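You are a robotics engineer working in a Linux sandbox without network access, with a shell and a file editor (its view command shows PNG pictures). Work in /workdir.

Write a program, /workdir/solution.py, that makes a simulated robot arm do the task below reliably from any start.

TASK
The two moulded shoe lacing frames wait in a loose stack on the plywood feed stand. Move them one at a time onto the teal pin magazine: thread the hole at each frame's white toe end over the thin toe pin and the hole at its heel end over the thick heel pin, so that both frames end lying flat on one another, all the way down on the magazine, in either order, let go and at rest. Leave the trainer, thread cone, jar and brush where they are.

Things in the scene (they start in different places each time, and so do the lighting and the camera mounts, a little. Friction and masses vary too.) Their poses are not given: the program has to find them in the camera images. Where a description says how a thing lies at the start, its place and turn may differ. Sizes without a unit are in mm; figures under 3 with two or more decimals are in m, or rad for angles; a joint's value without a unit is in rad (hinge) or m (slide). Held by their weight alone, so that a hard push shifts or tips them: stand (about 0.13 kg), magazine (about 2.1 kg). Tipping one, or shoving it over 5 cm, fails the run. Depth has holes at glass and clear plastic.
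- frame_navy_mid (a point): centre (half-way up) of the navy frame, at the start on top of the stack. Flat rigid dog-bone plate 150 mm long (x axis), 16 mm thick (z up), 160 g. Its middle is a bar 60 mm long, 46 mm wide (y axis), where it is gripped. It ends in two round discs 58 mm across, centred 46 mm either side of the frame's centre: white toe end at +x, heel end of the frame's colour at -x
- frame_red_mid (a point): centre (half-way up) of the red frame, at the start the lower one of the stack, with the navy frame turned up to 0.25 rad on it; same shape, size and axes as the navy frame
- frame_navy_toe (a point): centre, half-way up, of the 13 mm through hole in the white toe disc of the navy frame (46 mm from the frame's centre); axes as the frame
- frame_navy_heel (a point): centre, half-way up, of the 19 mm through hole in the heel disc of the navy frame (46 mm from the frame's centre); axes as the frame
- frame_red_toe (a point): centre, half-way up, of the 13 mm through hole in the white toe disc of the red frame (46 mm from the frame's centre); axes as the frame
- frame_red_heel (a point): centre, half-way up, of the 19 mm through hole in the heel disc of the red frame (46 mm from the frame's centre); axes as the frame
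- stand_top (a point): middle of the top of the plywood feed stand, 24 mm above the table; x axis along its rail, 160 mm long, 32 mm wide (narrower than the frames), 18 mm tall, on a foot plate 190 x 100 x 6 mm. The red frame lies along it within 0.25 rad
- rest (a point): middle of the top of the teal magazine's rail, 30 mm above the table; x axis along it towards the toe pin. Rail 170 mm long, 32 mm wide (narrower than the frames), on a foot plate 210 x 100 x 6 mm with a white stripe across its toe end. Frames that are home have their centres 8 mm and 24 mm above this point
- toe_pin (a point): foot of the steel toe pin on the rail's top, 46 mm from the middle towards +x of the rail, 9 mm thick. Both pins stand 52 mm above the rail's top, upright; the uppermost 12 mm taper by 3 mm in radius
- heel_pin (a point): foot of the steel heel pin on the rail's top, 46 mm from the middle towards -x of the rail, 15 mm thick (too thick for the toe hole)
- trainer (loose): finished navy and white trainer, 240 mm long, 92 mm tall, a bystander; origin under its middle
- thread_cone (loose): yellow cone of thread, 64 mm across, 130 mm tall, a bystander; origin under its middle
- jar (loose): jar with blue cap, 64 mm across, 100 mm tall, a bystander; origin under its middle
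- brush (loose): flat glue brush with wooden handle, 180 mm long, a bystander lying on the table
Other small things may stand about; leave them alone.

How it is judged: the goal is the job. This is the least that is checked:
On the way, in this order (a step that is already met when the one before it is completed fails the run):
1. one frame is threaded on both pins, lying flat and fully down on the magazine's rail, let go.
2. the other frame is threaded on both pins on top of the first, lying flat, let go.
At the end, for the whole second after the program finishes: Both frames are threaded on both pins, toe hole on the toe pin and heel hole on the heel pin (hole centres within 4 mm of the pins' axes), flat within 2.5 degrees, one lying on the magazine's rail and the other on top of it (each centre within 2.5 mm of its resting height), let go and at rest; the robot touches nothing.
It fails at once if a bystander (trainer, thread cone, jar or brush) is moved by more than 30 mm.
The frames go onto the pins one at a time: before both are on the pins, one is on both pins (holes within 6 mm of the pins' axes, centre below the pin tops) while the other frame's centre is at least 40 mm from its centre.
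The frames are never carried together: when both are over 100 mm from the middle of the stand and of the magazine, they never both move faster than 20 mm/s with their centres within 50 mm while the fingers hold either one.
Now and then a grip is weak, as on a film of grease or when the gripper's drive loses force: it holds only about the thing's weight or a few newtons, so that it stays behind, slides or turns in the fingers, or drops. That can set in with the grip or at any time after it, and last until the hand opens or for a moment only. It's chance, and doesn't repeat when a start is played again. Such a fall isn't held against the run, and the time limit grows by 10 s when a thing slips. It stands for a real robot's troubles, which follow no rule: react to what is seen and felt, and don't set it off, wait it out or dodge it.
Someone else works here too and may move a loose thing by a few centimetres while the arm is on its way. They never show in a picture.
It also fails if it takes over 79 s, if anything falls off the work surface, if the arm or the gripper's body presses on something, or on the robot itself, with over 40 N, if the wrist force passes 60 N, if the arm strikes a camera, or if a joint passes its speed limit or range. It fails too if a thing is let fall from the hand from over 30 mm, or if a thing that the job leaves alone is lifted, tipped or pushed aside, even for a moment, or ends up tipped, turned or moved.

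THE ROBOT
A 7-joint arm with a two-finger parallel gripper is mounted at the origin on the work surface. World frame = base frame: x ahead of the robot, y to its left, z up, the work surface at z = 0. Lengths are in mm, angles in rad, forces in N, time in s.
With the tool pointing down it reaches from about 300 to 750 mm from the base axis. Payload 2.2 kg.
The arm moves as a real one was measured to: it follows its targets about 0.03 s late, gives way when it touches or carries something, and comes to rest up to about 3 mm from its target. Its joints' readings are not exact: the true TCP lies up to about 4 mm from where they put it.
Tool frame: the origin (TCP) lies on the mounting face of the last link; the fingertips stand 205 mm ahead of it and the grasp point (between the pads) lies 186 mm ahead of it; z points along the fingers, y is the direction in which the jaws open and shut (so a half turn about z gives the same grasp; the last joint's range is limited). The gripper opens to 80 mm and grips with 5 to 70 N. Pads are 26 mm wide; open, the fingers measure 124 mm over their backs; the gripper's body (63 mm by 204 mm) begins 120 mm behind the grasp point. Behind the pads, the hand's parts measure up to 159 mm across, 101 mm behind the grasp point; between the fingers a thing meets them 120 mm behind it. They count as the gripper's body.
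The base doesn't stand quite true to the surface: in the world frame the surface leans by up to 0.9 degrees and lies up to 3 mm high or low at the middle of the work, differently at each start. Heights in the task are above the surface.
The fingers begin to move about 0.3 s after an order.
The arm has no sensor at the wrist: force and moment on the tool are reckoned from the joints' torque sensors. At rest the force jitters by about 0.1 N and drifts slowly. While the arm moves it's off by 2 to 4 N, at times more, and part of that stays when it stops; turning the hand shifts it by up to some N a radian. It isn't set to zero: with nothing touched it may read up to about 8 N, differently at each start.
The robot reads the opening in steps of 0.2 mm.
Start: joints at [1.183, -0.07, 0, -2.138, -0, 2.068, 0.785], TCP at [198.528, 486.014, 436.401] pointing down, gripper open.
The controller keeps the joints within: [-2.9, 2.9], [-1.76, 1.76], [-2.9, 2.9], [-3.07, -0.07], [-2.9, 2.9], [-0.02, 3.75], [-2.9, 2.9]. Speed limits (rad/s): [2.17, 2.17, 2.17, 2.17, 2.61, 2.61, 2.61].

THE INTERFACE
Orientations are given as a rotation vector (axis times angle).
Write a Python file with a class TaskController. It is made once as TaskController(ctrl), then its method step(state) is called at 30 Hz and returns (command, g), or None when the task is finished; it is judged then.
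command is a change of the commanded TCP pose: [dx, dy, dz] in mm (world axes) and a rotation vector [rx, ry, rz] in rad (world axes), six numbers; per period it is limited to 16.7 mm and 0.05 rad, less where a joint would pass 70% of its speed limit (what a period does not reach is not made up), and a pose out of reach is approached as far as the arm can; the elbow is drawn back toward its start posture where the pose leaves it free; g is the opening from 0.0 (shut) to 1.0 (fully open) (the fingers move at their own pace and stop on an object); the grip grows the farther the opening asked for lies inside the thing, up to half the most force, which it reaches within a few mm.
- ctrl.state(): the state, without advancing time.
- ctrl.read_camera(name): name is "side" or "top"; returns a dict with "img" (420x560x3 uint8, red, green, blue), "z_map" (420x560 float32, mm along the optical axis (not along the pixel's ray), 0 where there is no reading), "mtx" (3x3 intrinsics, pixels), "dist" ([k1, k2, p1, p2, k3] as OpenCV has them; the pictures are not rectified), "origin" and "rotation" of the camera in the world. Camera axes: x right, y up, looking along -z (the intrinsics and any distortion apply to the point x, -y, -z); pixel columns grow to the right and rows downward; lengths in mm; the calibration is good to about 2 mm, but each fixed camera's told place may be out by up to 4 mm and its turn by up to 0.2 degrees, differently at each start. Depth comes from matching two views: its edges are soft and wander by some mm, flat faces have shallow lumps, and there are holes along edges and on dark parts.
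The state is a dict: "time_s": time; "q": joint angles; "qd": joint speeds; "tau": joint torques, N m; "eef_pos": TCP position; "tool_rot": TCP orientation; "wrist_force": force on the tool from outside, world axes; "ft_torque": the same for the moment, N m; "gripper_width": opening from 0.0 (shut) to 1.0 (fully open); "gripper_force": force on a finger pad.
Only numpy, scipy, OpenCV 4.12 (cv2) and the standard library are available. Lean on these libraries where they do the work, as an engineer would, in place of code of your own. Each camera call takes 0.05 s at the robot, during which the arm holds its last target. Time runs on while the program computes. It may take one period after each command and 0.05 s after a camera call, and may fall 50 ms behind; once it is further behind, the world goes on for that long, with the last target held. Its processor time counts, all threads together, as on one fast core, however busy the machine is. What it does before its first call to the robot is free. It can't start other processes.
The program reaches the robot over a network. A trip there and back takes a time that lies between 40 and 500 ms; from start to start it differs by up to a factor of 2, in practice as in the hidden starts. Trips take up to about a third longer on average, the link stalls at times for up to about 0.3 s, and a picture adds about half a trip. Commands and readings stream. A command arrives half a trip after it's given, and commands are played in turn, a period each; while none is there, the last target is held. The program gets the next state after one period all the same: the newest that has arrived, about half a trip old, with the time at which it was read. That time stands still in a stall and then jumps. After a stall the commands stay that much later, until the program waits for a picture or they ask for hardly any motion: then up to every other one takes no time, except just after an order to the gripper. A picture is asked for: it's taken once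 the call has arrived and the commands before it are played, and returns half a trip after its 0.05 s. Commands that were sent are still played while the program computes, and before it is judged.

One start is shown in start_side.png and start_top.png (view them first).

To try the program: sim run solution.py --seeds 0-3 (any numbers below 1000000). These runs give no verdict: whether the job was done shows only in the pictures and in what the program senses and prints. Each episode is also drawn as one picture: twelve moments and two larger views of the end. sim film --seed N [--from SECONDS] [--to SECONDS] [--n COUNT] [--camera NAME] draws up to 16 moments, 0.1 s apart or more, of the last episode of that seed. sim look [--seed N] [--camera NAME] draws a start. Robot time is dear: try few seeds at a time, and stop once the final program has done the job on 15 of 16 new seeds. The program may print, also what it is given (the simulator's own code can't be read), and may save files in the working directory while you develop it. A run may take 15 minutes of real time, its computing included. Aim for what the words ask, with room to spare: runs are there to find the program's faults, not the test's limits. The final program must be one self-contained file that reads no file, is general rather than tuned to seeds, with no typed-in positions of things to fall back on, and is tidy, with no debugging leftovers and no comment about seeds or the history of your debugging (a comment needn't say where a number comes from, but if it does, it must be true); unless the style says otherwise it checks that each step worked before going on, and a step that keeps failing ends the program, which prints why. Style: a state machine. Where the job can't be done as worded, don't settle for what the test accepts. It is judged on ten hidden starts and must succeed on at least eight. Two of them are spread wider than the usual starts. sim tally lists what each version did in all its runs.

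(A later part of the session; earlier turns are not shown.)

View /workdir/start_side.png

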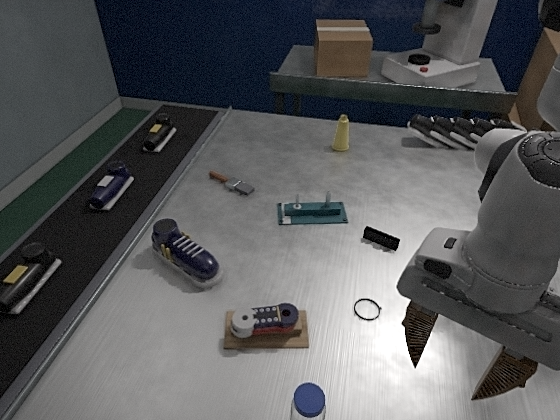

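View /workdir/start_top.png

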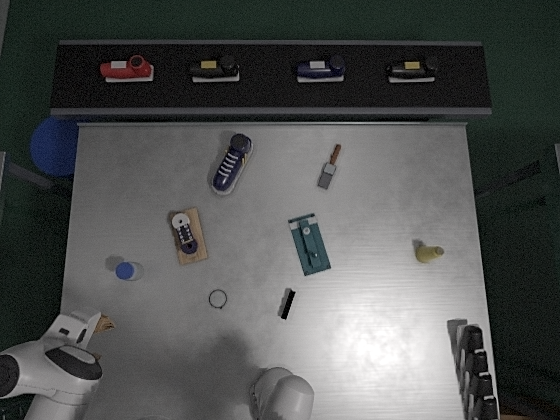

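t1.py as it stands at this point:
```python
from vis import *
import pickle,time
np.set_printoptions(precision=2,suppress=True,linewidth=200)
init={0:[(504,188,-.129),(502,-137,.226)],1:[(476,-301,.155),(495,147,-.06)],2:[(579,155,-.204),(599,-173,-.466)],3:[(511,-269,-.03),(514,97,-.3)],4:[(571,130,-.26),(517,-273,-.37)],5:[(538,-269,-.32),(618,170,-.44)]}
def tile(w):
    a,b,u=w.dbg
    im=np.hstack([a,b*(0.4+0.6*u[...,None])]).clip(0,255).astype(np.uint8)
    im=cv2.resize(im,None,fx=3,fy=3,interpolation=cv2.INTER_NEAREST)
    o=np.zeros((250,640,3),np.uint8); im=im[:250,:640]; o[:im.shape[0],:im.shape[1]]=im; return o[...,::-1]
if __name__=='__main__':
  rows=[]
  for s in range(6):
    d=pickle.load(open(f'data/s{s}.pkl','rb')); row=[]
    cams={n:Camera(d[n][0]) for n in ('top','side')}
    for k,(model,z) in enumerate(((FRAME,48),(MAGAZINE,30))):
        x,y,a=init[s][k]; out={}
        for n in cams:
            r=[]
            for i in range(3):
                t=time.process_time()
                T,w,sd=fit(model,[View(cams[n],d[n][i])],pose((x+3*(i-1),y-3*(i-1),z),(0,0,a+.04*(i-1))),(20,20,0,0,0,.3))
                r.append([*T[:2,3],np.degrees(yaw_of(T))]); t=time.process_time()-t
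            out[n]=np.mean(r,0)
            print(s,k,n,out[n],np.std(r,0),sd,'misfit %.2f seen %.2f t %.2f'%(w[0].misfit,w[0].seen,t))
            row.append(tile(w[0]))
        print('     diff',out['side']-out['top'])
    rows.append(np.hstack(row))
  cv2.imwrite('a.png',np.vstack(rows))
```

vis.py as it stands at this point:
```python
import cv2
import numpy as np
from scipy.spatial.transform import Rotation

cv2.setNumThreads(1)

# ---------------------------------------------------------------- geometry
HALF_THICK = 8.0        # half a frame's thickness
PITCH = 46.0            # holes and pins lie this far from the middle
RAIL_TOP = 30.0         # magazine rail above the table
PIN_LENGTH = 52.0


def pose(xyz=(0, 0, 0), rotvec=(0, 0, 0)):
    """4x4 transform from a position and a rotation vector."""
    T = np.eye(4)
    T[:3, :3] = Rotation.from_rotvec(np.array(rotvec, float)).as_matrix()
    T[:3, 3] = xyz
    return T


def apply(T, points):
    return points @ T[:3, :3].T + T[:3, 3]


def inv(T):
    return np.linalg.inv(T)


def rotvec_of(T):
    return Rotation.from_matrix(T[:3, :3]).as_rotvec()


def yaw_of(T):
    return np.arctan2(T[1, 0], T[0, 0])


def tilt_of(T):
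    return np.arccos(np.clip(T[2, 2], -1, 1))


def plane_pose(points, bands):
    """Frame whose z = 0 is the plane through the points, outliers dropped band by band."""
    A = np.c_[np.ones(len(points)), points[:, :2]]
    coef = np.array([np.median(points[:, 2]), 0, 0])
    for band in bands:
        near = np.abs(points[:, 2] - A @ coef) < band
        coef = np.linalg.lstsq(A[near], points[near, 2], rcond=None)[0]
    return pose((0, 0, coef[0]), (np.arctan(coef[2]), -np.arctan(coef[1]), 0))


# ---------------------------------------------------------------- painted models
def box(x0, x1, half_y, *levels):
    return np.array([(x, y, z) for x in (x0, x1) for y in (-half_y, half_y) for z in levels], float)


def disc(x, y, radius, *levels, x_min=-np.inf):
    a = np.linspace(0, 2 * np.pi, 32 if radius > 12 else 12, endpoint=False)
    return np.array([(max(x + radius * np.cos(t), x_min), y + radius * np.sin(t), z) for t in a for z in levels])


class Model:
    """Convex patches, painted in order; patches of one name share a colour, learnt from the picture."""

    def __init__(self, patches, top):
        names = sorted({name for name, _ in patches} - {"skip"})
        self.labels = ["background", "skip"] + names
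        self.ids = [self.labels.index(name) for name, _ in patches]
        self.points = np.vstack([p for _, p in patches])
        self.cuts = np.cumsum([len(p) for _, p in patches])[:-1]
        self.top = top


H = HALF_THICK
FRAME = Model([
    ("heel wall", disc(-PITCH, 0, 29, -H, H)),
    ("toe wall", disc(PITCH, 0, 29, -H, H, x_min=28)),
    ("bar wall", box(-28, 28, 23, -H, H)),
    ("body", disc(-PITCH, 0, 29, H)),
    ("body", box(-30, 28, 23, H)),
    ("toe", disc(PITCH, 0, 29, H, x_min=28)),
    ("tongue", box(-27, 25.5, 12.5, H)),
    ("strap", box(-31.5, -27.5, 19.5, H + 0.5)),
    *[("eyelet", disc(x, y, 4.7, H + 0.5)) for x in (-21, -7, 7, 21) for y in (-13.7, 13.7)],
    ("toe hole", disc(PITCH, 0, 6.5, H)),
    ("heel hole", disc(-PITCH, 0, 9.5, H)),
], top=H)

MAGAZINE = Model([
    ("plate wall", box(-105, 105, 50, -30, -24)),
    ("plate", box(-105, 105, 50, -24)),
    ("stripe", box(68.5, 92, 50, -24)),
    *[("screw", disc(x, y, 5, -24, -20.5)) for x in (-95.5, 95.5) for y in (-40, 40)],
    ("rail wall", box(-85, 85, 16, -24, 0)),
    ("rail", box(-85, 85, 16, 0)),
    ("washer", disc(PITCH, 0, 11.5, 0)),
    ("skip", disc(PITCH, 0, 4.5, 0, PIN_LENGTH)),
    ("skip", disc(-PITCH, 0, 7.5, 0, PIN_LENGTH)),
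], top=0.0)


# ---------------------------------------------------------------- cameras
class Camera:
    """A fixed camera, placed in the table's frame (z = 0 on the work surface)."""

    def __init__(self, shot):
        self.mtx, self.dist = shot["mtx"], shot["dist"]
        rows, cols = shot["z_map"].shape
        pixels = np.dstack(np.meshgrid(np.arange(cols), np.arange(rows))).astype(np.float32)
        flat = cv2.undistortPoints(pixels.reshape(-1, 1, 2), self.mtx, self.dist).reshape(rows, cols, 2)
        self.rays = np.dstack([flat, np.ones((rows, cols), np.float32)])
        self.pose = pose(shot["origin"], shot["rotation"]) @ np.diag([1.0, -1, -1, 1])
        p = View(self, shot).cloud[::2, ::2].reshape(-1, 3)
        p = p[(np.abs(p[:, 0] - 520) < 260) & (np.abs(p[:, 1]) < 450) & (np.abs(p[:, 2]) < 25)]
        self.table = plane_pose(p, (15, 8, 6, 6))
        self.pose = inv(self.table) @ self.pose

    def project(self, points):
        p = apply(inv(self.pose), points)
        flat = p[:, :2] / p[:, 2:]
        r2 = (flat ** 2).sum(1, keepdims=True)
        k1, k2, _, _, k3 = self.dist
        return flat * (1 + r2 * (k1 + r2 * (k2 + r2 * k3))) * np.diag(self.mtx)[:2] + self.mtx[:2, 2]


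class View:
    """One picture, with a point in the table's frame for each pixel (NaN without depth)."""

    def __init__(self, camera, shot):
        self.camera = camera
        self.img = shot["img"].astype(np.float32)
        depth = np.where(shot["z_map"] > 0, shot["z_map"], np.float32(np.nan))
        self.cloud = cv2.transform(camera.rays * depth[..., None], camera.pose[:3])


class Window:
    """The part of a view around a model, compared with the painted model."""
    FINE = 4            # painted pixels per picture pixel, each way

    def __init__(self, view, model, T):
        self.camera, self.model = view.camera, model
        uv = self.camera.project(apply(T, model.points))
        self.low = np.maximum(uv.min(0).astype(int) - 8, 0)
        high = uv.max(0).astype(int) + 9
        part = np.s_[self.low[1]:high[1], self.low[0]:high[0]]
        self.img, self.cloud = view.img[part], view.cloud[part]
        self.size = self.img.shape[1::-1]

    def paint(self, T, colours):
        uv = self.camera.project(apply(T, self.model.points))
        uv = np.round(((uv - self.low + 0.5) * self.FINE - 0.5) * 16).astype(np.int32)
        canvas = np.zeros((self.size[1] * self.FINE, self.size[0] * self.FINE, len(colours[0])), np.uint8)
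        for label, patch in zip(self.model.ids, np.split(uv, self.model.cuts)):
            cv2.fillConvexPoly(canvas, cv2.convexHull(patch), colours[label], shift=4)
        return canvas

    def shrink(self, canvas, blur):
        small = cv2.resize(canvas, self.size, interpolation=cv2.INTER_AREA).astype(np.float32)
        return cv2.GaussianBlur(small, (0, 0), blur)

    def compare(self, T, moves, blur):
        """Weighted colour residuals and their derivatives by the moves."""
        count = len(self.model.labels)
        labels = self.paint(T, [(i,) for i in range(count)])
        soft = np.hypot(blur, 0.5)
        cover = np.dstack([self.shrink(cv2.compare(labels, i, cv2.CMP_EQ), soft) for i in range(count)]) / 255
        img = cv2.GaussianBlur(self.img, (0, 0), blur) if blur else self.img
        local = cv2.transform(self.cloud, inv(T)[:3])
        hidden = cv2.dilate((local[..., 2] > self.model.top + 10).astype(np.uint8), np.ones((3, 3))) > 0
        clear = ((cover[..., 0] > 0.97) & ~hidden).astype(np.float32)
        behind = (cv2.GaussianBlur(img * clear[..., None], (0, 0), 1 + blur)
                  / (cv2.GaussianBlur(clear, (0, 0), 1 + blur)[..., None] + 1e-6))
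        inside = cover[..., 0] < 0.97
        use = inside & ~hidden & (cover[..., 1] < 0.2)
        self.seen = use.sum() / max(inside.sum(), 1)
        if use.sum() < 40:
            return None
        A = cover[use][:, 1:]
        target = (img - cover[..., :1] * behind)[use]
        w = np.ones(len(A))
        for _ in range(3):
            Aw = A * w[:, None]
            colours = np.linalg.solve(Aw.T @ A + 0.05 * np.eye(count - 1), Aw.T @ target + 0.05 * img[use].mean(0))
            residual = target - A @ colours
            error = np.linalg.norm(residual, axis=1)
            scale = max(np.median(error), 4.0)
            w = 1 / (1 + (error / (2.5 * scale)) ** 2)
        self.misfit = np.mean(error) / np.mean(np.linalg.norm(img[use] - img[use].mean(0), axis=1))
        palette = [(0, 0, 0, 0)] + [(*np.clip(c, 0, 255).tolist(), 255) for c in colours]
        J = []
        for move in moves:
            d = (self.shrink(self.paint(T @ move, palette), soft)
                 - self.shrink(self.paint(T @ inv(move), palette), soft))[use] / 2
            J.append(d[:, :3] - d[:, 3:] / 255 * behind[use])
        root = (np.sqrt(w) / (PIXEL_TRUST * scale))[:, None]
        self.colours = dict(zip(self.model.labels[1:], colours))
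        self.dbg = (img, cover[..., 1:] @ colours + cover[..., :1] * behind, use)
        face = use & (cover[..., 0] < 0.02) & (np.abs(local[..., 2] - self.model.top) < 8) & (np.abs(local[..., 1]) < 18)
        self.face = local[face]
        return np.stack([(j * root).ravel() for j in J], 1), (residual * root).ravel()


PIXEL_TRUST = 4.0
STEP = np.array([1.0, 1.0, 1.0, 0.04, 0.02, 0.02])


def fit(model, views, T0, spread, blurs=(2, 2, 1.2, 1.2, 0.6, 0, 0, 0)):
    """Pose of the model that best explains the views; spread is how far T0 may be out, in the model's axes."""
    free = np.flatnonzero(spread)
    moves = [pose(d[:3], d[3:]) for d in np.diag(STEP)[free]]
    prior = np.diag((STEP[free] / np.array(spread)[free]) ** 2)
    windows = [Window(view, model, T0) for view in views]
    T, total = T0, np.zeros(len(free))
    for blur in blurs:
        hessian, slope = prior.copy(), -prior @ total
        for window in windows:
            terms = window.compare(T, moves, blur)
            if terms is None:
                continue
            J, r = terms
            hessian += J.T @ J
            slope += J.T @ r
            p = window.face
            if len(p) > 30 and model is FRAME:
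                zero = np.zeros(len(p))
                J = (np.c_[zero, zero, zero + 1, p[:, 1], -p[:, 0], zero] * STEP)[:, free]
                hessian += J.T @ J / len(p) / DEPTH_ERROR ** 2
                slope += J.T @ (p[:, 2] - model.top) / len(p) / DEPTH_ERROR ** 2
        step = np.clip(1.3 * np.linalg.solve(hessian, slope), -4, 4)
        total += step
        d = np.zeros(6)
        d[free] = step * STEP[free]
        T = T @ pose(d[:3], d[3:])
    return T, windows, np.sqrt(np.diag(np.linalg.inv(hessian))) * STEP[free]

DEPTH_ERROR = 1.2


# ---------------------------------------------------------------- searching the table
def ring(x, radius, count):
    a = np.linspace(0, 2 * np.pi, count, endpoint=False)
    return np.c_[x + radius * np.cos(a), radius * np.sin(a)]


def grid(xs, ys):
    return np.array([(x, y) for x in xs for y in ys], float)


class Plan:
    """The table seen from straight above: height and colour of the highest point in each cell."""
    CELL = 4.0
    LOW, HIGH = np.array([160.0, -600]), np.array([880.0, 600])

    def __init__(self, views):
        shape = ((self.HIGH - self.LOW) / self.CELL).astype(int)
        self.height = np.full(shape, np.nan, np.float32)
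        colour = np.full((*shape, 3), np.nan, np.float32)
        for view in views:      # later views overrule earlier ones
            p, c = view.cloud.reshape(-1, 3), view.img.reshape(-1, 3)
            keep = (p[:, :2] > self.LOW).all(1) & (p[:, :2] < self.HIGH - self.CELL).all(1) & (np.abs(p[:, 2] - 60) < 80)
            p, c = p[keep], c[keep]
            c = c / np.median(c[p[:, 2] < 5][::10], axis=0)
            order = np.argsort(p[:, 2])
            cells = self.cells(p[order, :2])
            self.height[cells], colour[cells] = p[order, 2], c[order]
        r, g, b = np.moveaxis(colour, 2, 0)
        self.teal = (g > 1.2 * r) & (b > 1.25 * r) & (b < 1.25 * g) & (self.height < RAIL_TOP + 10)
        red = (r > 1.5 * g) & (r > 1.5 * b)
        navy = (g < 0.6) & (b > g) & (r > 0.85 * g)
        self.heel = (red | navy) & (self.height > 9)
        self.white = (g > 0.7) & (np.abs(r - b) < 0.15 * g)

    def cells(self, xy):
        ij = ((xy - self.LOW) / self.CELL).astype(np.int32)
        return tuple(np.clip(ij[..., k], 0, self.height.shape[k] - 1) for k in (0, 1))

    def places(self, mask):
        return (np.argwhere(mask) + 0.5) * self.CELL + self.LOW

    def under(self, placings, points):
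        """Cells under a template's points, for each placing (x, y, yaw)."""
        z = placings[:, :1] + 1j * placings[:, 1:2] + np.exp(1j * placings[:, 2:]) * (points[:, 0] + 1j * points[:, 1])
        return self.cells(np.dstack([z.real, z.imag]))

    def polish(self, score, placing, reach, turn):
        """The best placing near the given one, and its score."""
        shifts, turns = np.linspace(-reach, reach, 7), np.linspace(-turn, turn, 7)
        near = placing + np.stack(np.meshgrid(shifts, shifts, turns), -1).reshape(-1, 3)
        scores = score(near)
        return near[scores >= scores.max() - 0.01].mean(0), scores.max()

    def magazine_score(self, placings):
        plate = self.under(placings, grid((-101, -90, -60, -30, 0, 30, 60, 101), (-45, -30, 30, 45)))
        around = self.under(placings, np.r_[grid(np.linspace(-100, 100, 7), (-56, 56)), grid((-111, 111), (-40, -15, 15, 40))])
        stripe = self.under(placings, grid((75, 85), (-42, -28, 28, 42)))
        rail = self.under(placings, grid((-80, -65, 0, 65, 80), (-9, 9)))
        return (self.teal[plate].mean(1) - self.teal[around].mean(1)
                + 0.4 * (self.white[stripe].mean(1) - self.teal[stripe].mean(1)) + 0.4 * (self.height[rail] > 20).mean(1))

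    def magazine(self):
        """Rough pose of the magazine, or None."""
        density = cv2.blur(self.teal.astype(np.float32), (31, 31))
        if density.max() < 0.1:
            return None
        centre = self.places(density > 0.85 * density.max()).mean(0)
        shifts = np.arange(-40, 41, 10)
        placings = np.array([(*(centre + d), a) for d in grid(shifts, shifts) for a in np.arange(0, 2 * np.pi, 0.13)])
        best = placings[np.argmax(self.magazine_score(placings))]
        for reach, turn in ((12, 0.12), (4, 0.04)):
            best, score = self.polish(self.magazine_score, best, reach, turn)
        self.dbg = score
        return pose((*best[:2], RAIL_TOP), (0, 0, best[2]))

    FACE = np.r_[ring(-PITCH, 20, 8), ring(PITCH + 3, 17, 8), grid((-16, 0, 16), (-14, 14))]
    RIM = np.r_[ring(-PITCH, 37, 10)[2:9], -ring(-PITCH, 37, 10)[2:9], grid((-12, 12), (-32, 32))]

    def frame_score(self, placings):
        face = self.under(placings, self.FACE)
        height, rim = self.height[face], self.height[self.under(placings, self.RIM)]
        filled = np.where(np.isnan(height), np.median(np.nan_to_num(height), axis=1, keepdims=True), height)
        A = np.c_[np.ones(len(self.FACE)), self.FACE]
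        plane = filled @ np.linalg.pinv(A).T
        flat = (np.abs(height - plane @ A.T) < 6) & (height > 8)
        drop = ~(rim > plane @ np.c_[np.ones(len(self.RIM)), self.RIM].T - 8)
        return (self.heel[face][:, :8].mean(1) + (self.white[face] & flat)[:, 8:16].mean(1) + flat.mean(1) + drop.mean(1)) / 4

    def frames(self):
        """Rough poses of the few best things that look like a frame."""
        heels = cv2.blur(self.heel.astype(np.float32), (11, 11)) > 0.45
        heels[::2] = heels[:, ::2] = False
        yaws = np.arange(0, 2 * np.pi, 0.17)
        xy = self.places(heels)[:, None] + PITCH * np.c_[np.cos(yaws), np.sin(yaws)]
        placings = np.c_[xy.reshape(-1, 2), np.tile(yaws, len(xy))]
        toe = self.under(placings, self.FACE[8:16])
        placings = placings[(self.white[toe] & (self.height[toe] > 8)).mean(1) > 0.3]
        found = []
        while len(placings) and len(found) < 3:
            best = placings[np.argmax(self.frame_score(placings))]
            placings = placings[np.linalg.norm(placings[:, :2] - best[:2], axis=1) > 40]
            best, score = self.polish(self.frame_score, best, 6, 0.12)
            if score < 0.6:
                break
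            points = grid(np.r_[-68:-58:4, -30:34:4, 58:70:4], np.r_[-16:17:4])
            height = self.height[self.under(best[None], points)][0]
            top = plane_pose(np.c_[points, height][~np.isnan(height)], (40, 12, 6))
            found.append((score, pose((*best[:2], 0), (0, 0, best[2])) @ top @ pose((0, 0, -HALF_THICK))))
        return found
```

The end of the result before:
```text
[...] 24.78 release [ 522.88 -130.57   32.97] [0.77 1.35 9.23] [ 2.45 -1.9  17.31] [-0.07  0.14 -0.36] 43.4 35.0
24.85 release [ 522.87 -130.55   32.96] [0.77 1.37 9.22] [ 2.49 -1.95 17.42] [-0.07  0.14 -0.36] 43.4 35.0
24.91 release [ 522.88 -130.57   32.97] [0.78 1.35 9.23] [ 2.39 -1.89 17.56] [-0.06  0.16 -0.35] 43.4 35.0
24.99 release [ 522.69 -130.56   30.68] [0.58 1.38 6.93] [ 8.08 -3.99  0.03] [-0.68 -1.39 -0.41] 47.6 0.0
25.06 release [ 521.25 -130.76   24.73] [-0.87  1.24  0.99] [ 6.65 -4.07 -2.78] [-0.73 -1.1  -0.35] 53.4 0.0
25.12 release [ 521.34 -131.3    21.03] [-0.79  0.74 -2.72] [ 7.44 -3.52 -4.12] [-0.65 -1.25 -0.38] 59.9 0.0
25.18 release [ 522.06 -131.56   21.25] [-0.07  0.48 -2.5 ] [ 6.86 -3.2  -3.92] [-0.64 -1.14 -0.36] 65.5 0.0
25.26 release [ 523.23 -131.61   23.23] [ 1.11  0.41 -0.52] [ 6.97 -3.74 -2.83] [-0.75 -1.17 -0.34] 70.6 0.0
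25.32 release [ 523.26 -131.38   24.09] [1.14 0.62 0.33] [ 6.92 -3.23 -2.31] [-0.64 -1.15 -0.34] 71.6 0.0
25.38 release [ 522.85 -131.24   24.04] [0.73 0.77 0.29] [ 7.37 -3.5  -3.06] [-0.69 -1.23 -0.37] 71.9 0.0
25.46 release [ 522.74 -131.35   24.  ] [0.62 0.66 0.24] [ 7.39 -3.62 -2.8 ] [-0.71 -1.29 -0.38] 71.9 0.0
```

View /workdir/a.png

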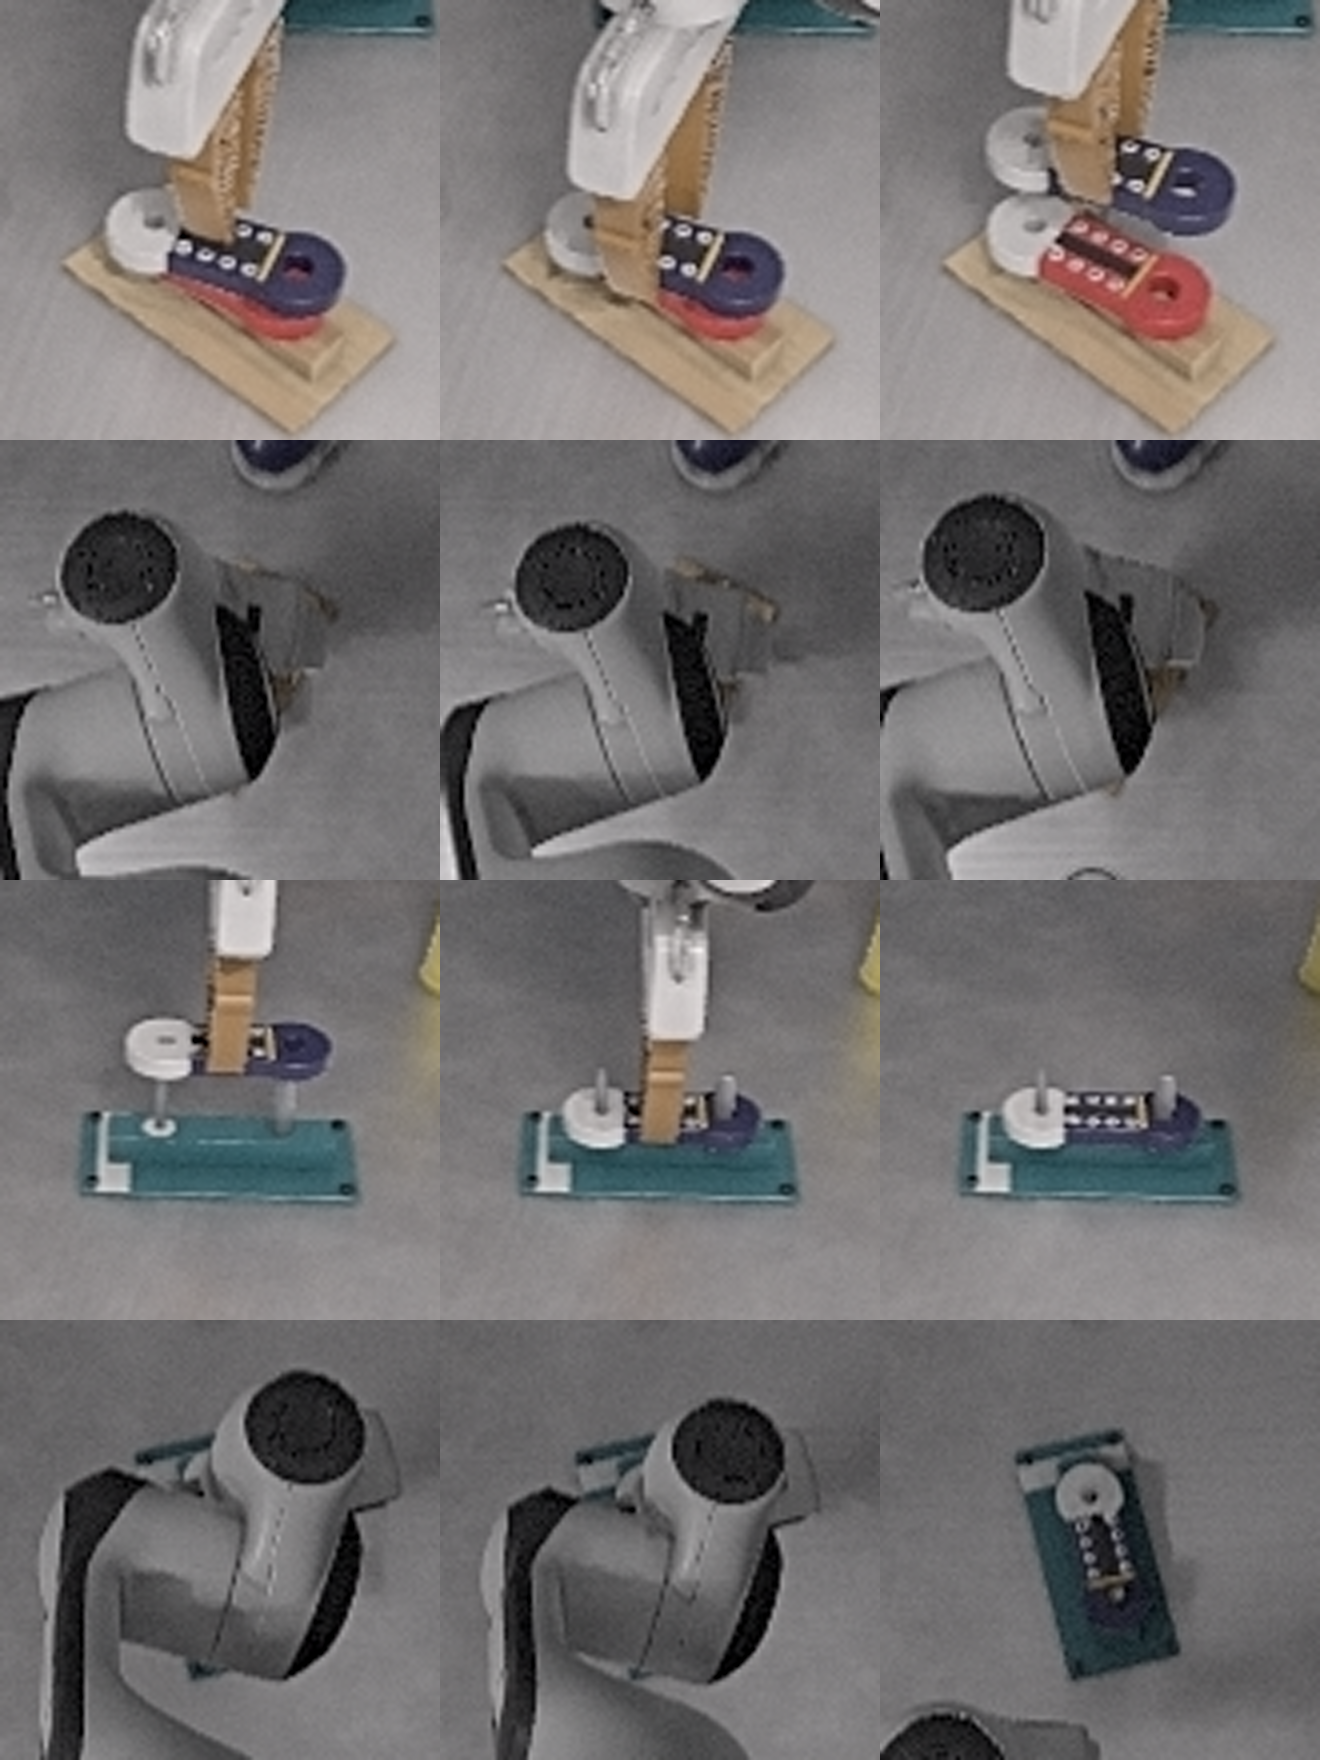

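```bash
cd /workdir; python3 - <<'E'
s=open('vis.py').read()
s=s.replace('''    ("body", box(-30, 28, 23, H)),''','''    ("bar", box(-29, 28, 23, H)),''').replace('box(-27, 25.5, 12.5, H)','box(-27, 27, 7, H)')
open('vis.py','w').write(s)
E
cat > t5.py <<'E'
from vis import *
from t1 import tile
import pickle,sys
np.set_printoptions(precision=2,suppress=True,linewidth=200)
def sh(T): return np.r_[T[:3,3],np.degrees(Rotation.from_matrix(T[:3,:3]).as_euler('xyz'))]
log,pics,W=pickle.load(open('data/exp0.pkl','rb'))
cams={n:Camera(pics['start'][n]) for n in ('side','top')}
for n in cams: cams[n].pose=pics['cams'][n]
F,M=pics['F'],pics['M']; print(sh(F),sh(M)); ims=[]
def rep(k,T,w,sd): print(k,sh(T),[(round(x.misfit,2),round(x.seen,2)) for x in w],sd); ims.append(tile(w[0]))
for k in ('start','hover','touch','pre','closed'):
    rep(k,*fit(FRAME,[View(cams['side'],pics[k]['side'])],F,(10,10,0,0,0,.1)))
for k in ('closed','lifted','above','down'):
    Hh=inv(W)@pics[k]['hand']; G=Hh@pose((0,0,5.1)); print('  robot',sh(G))
    v=[View(cams['side'],pics[k]['side'])]
    rep(k,*fit(FRAME,v,G,(10,10,0,0,.1,0)))
    T,w,sd=fit(FRAME,v,G,(10,10,10,0,.1,.1)); print('      free',sh(T))
for k in ('start','above','down','lookout'):
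    rep(k,*fit(MAGAZINE,[View(cams['side'],pics[k]['side'])],M,(10,10,0,0,0,.1)))
rep(k,*fit(MAGAZINE,[View(cams['top'],pics[k]['top'])],M,(10,10,0,0,0,.1)))
V=[View(cams[n],pics['lookout'][n]) for n in cams]; p=Plan(V); print(sh(p.magazine()))
for sc,F in p.frames():
    print(sc,sh(F)); rep('  lo',*fit(FRAME,V,F,(20,20,10,.3,.3,.3)))
ims+=[ims[0]*0]*(-len(ims)%3)
cv2.imwrite('a.png',np.vstack([np.hstack(ims[i:i+3]) for i in range(0,len(ims),3)]))
E
python3 t5.py
```

View /workdir/a.png

```text
[502.16 190.02  48.     0.     0.    -7.73] [ 522.22 -130.42   30.      0.      0.     12.61]
start [502.24 189.81  48.     0.     0.    -7.85] [(np.float64(0.22), np.float64(1.0))] [0.12 0.12 0.  ]
hover [502.22 189.71  48.     0.     0.    -8.16] [(np.float64(0.34), np.float64(0.88))] [0.18 0.2  0.01]
touch [502.3  189.56  48.     0.     0.    -8.52] [(np.float64(0.33), np.float64(0.81))] [0.19 0.22 0.01]
pre [502.66 189.84  48.     0.     0.    -8.01] [(np.float64(0.33), np.float64(0.68))] [0.17 0.21 0.01]
closed [502.62 189.04  48.     0.     0.    -8.65] [(np.float64(0.34), np.float64(0.73))] [0.19 0.22 0.01]
  robot [501.84 190.03  47.98   0.02   0.04  -7.73]
closed [502.8  188.97  47.97   0.02  -0.93  -7.73] [(np.float64(0.34), np.float64(0.73))] [0.2  0.23 0.01]
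      free [503.04 186.78  45.52   0.02  -0.1   -8.4 ]
  robot [501.38 190.09 116.92   0.     0.17  -7.73]
lifted [502.17 188.79 116.91   0.    -0.45  -7.73] [(np.float64(0.42), np.float64(0.76))] [0.24 0.29 0.01]
      free [502.44 186.53 114.73  -0.03   0.38  -8.81]
  robot [ 522.39 -130.55  101.87    0.02    0.     12.66]
above [ 521.02 -132.13  101.87    0.02   -0.11   12.66] [(np.float64(0.35), np.float64(0.86))] [0.29 0.55 0.01]
      free [ 521.92 -137.34   98.38    0.02   -0.37   13.36]
  robot [ 522.87 -130.58   38.07    0.06   -0.02   12.63]
down [ 522.35 -133.37   38.06    0.06   -0.07   12.63] [(np.float64(0.34), np.float64(0.76))] [0.29 0.48 0.01]
      free [ 522.44 -135.45   36.1     0.05    0.86   10.6 ]
start [ 522.21 -130.38   30.      0.      0.     12.61] [(np.float64(0.41), np.float64(0.9))] [0.15 0.29 0.  ]
above [ 522.32 -130.5    30.      0.      0.     12.64] [(np.float64(0.43), np.float64(0.9))] [0.15 0.3  0.  ]
down [ 522.34 -130.69   30.      0.      0.     12.89] [(np.float64(0.44), np.float64(0.72))] [0.17 0.35 0.  ]
lookout [ 522.3  -131.     30.      0.      0.     13.08] [(np.float64(0.46), np.float64(0.72))] [0.17 0.35 0.  ]
lookout [ 522.43 -131.14   30.      0.      0.     12.91] [(np.float64(0.43), np.float64(0.64))] [0.24 0.23 0.  ]
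[ 521.47 -131.01   30.      0.      0.     13.37]
1.0 [505.54 187.07  32.59   0.93  -0.23 -19.47]
  lo [506.65 187.11  32.9    1.1    0.2  -18.03] [(np.float64(0.26), np.float64(1.0)), (np.float64(0.25), np.float64(1.0))] [0.15 0.16 0.21 0.01 0.01 0.  ]
0.9375 [ 523.23 -136.25   37.67    3.11    0.32   12.61]
  lo [ 521.58 -131.6    38.51    2.24   -0.39   13.18] [(np.float64(0.26), np.float64(0.93)), (np.float64(0.26), np.float64(0.91))] [0.15 0.24 0.24 0.01 0.01 0.01]
0.7626262626262625 [796.32  87.88  71.52  -0.74  10.08 138.02]
  lo [794.79  92.8   72.54  -7.92   9.61 142.84] [(np.float64(0.71), np.float64(0.96)), (np.float64(0.7), np.float64(0.9))] [0.63 0.42 0.6  0.04 0.01 0.01]
```

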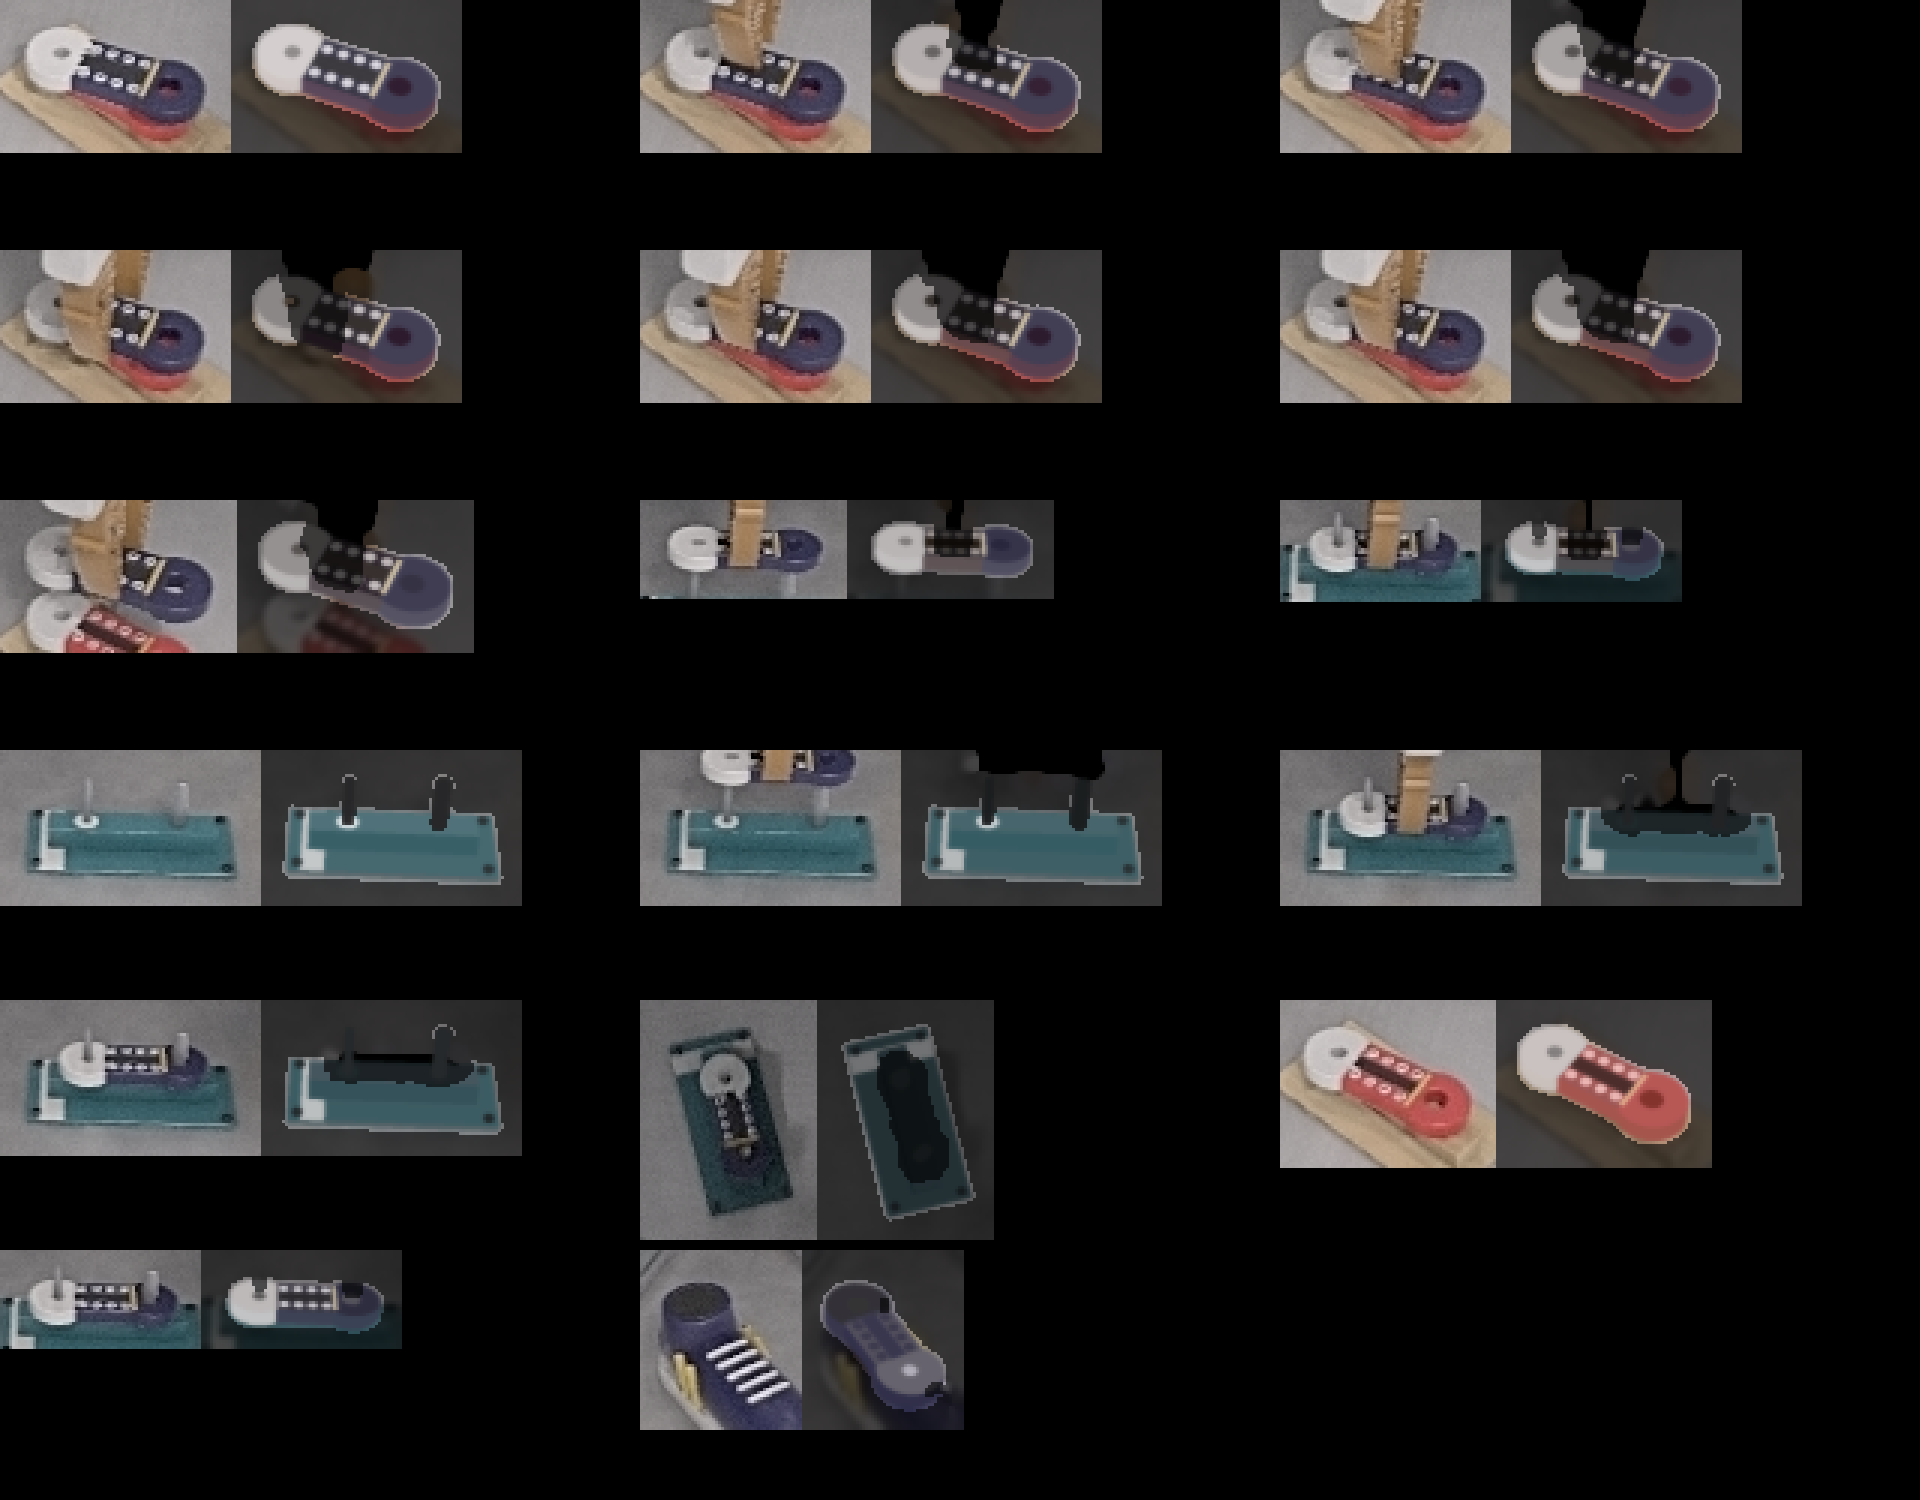

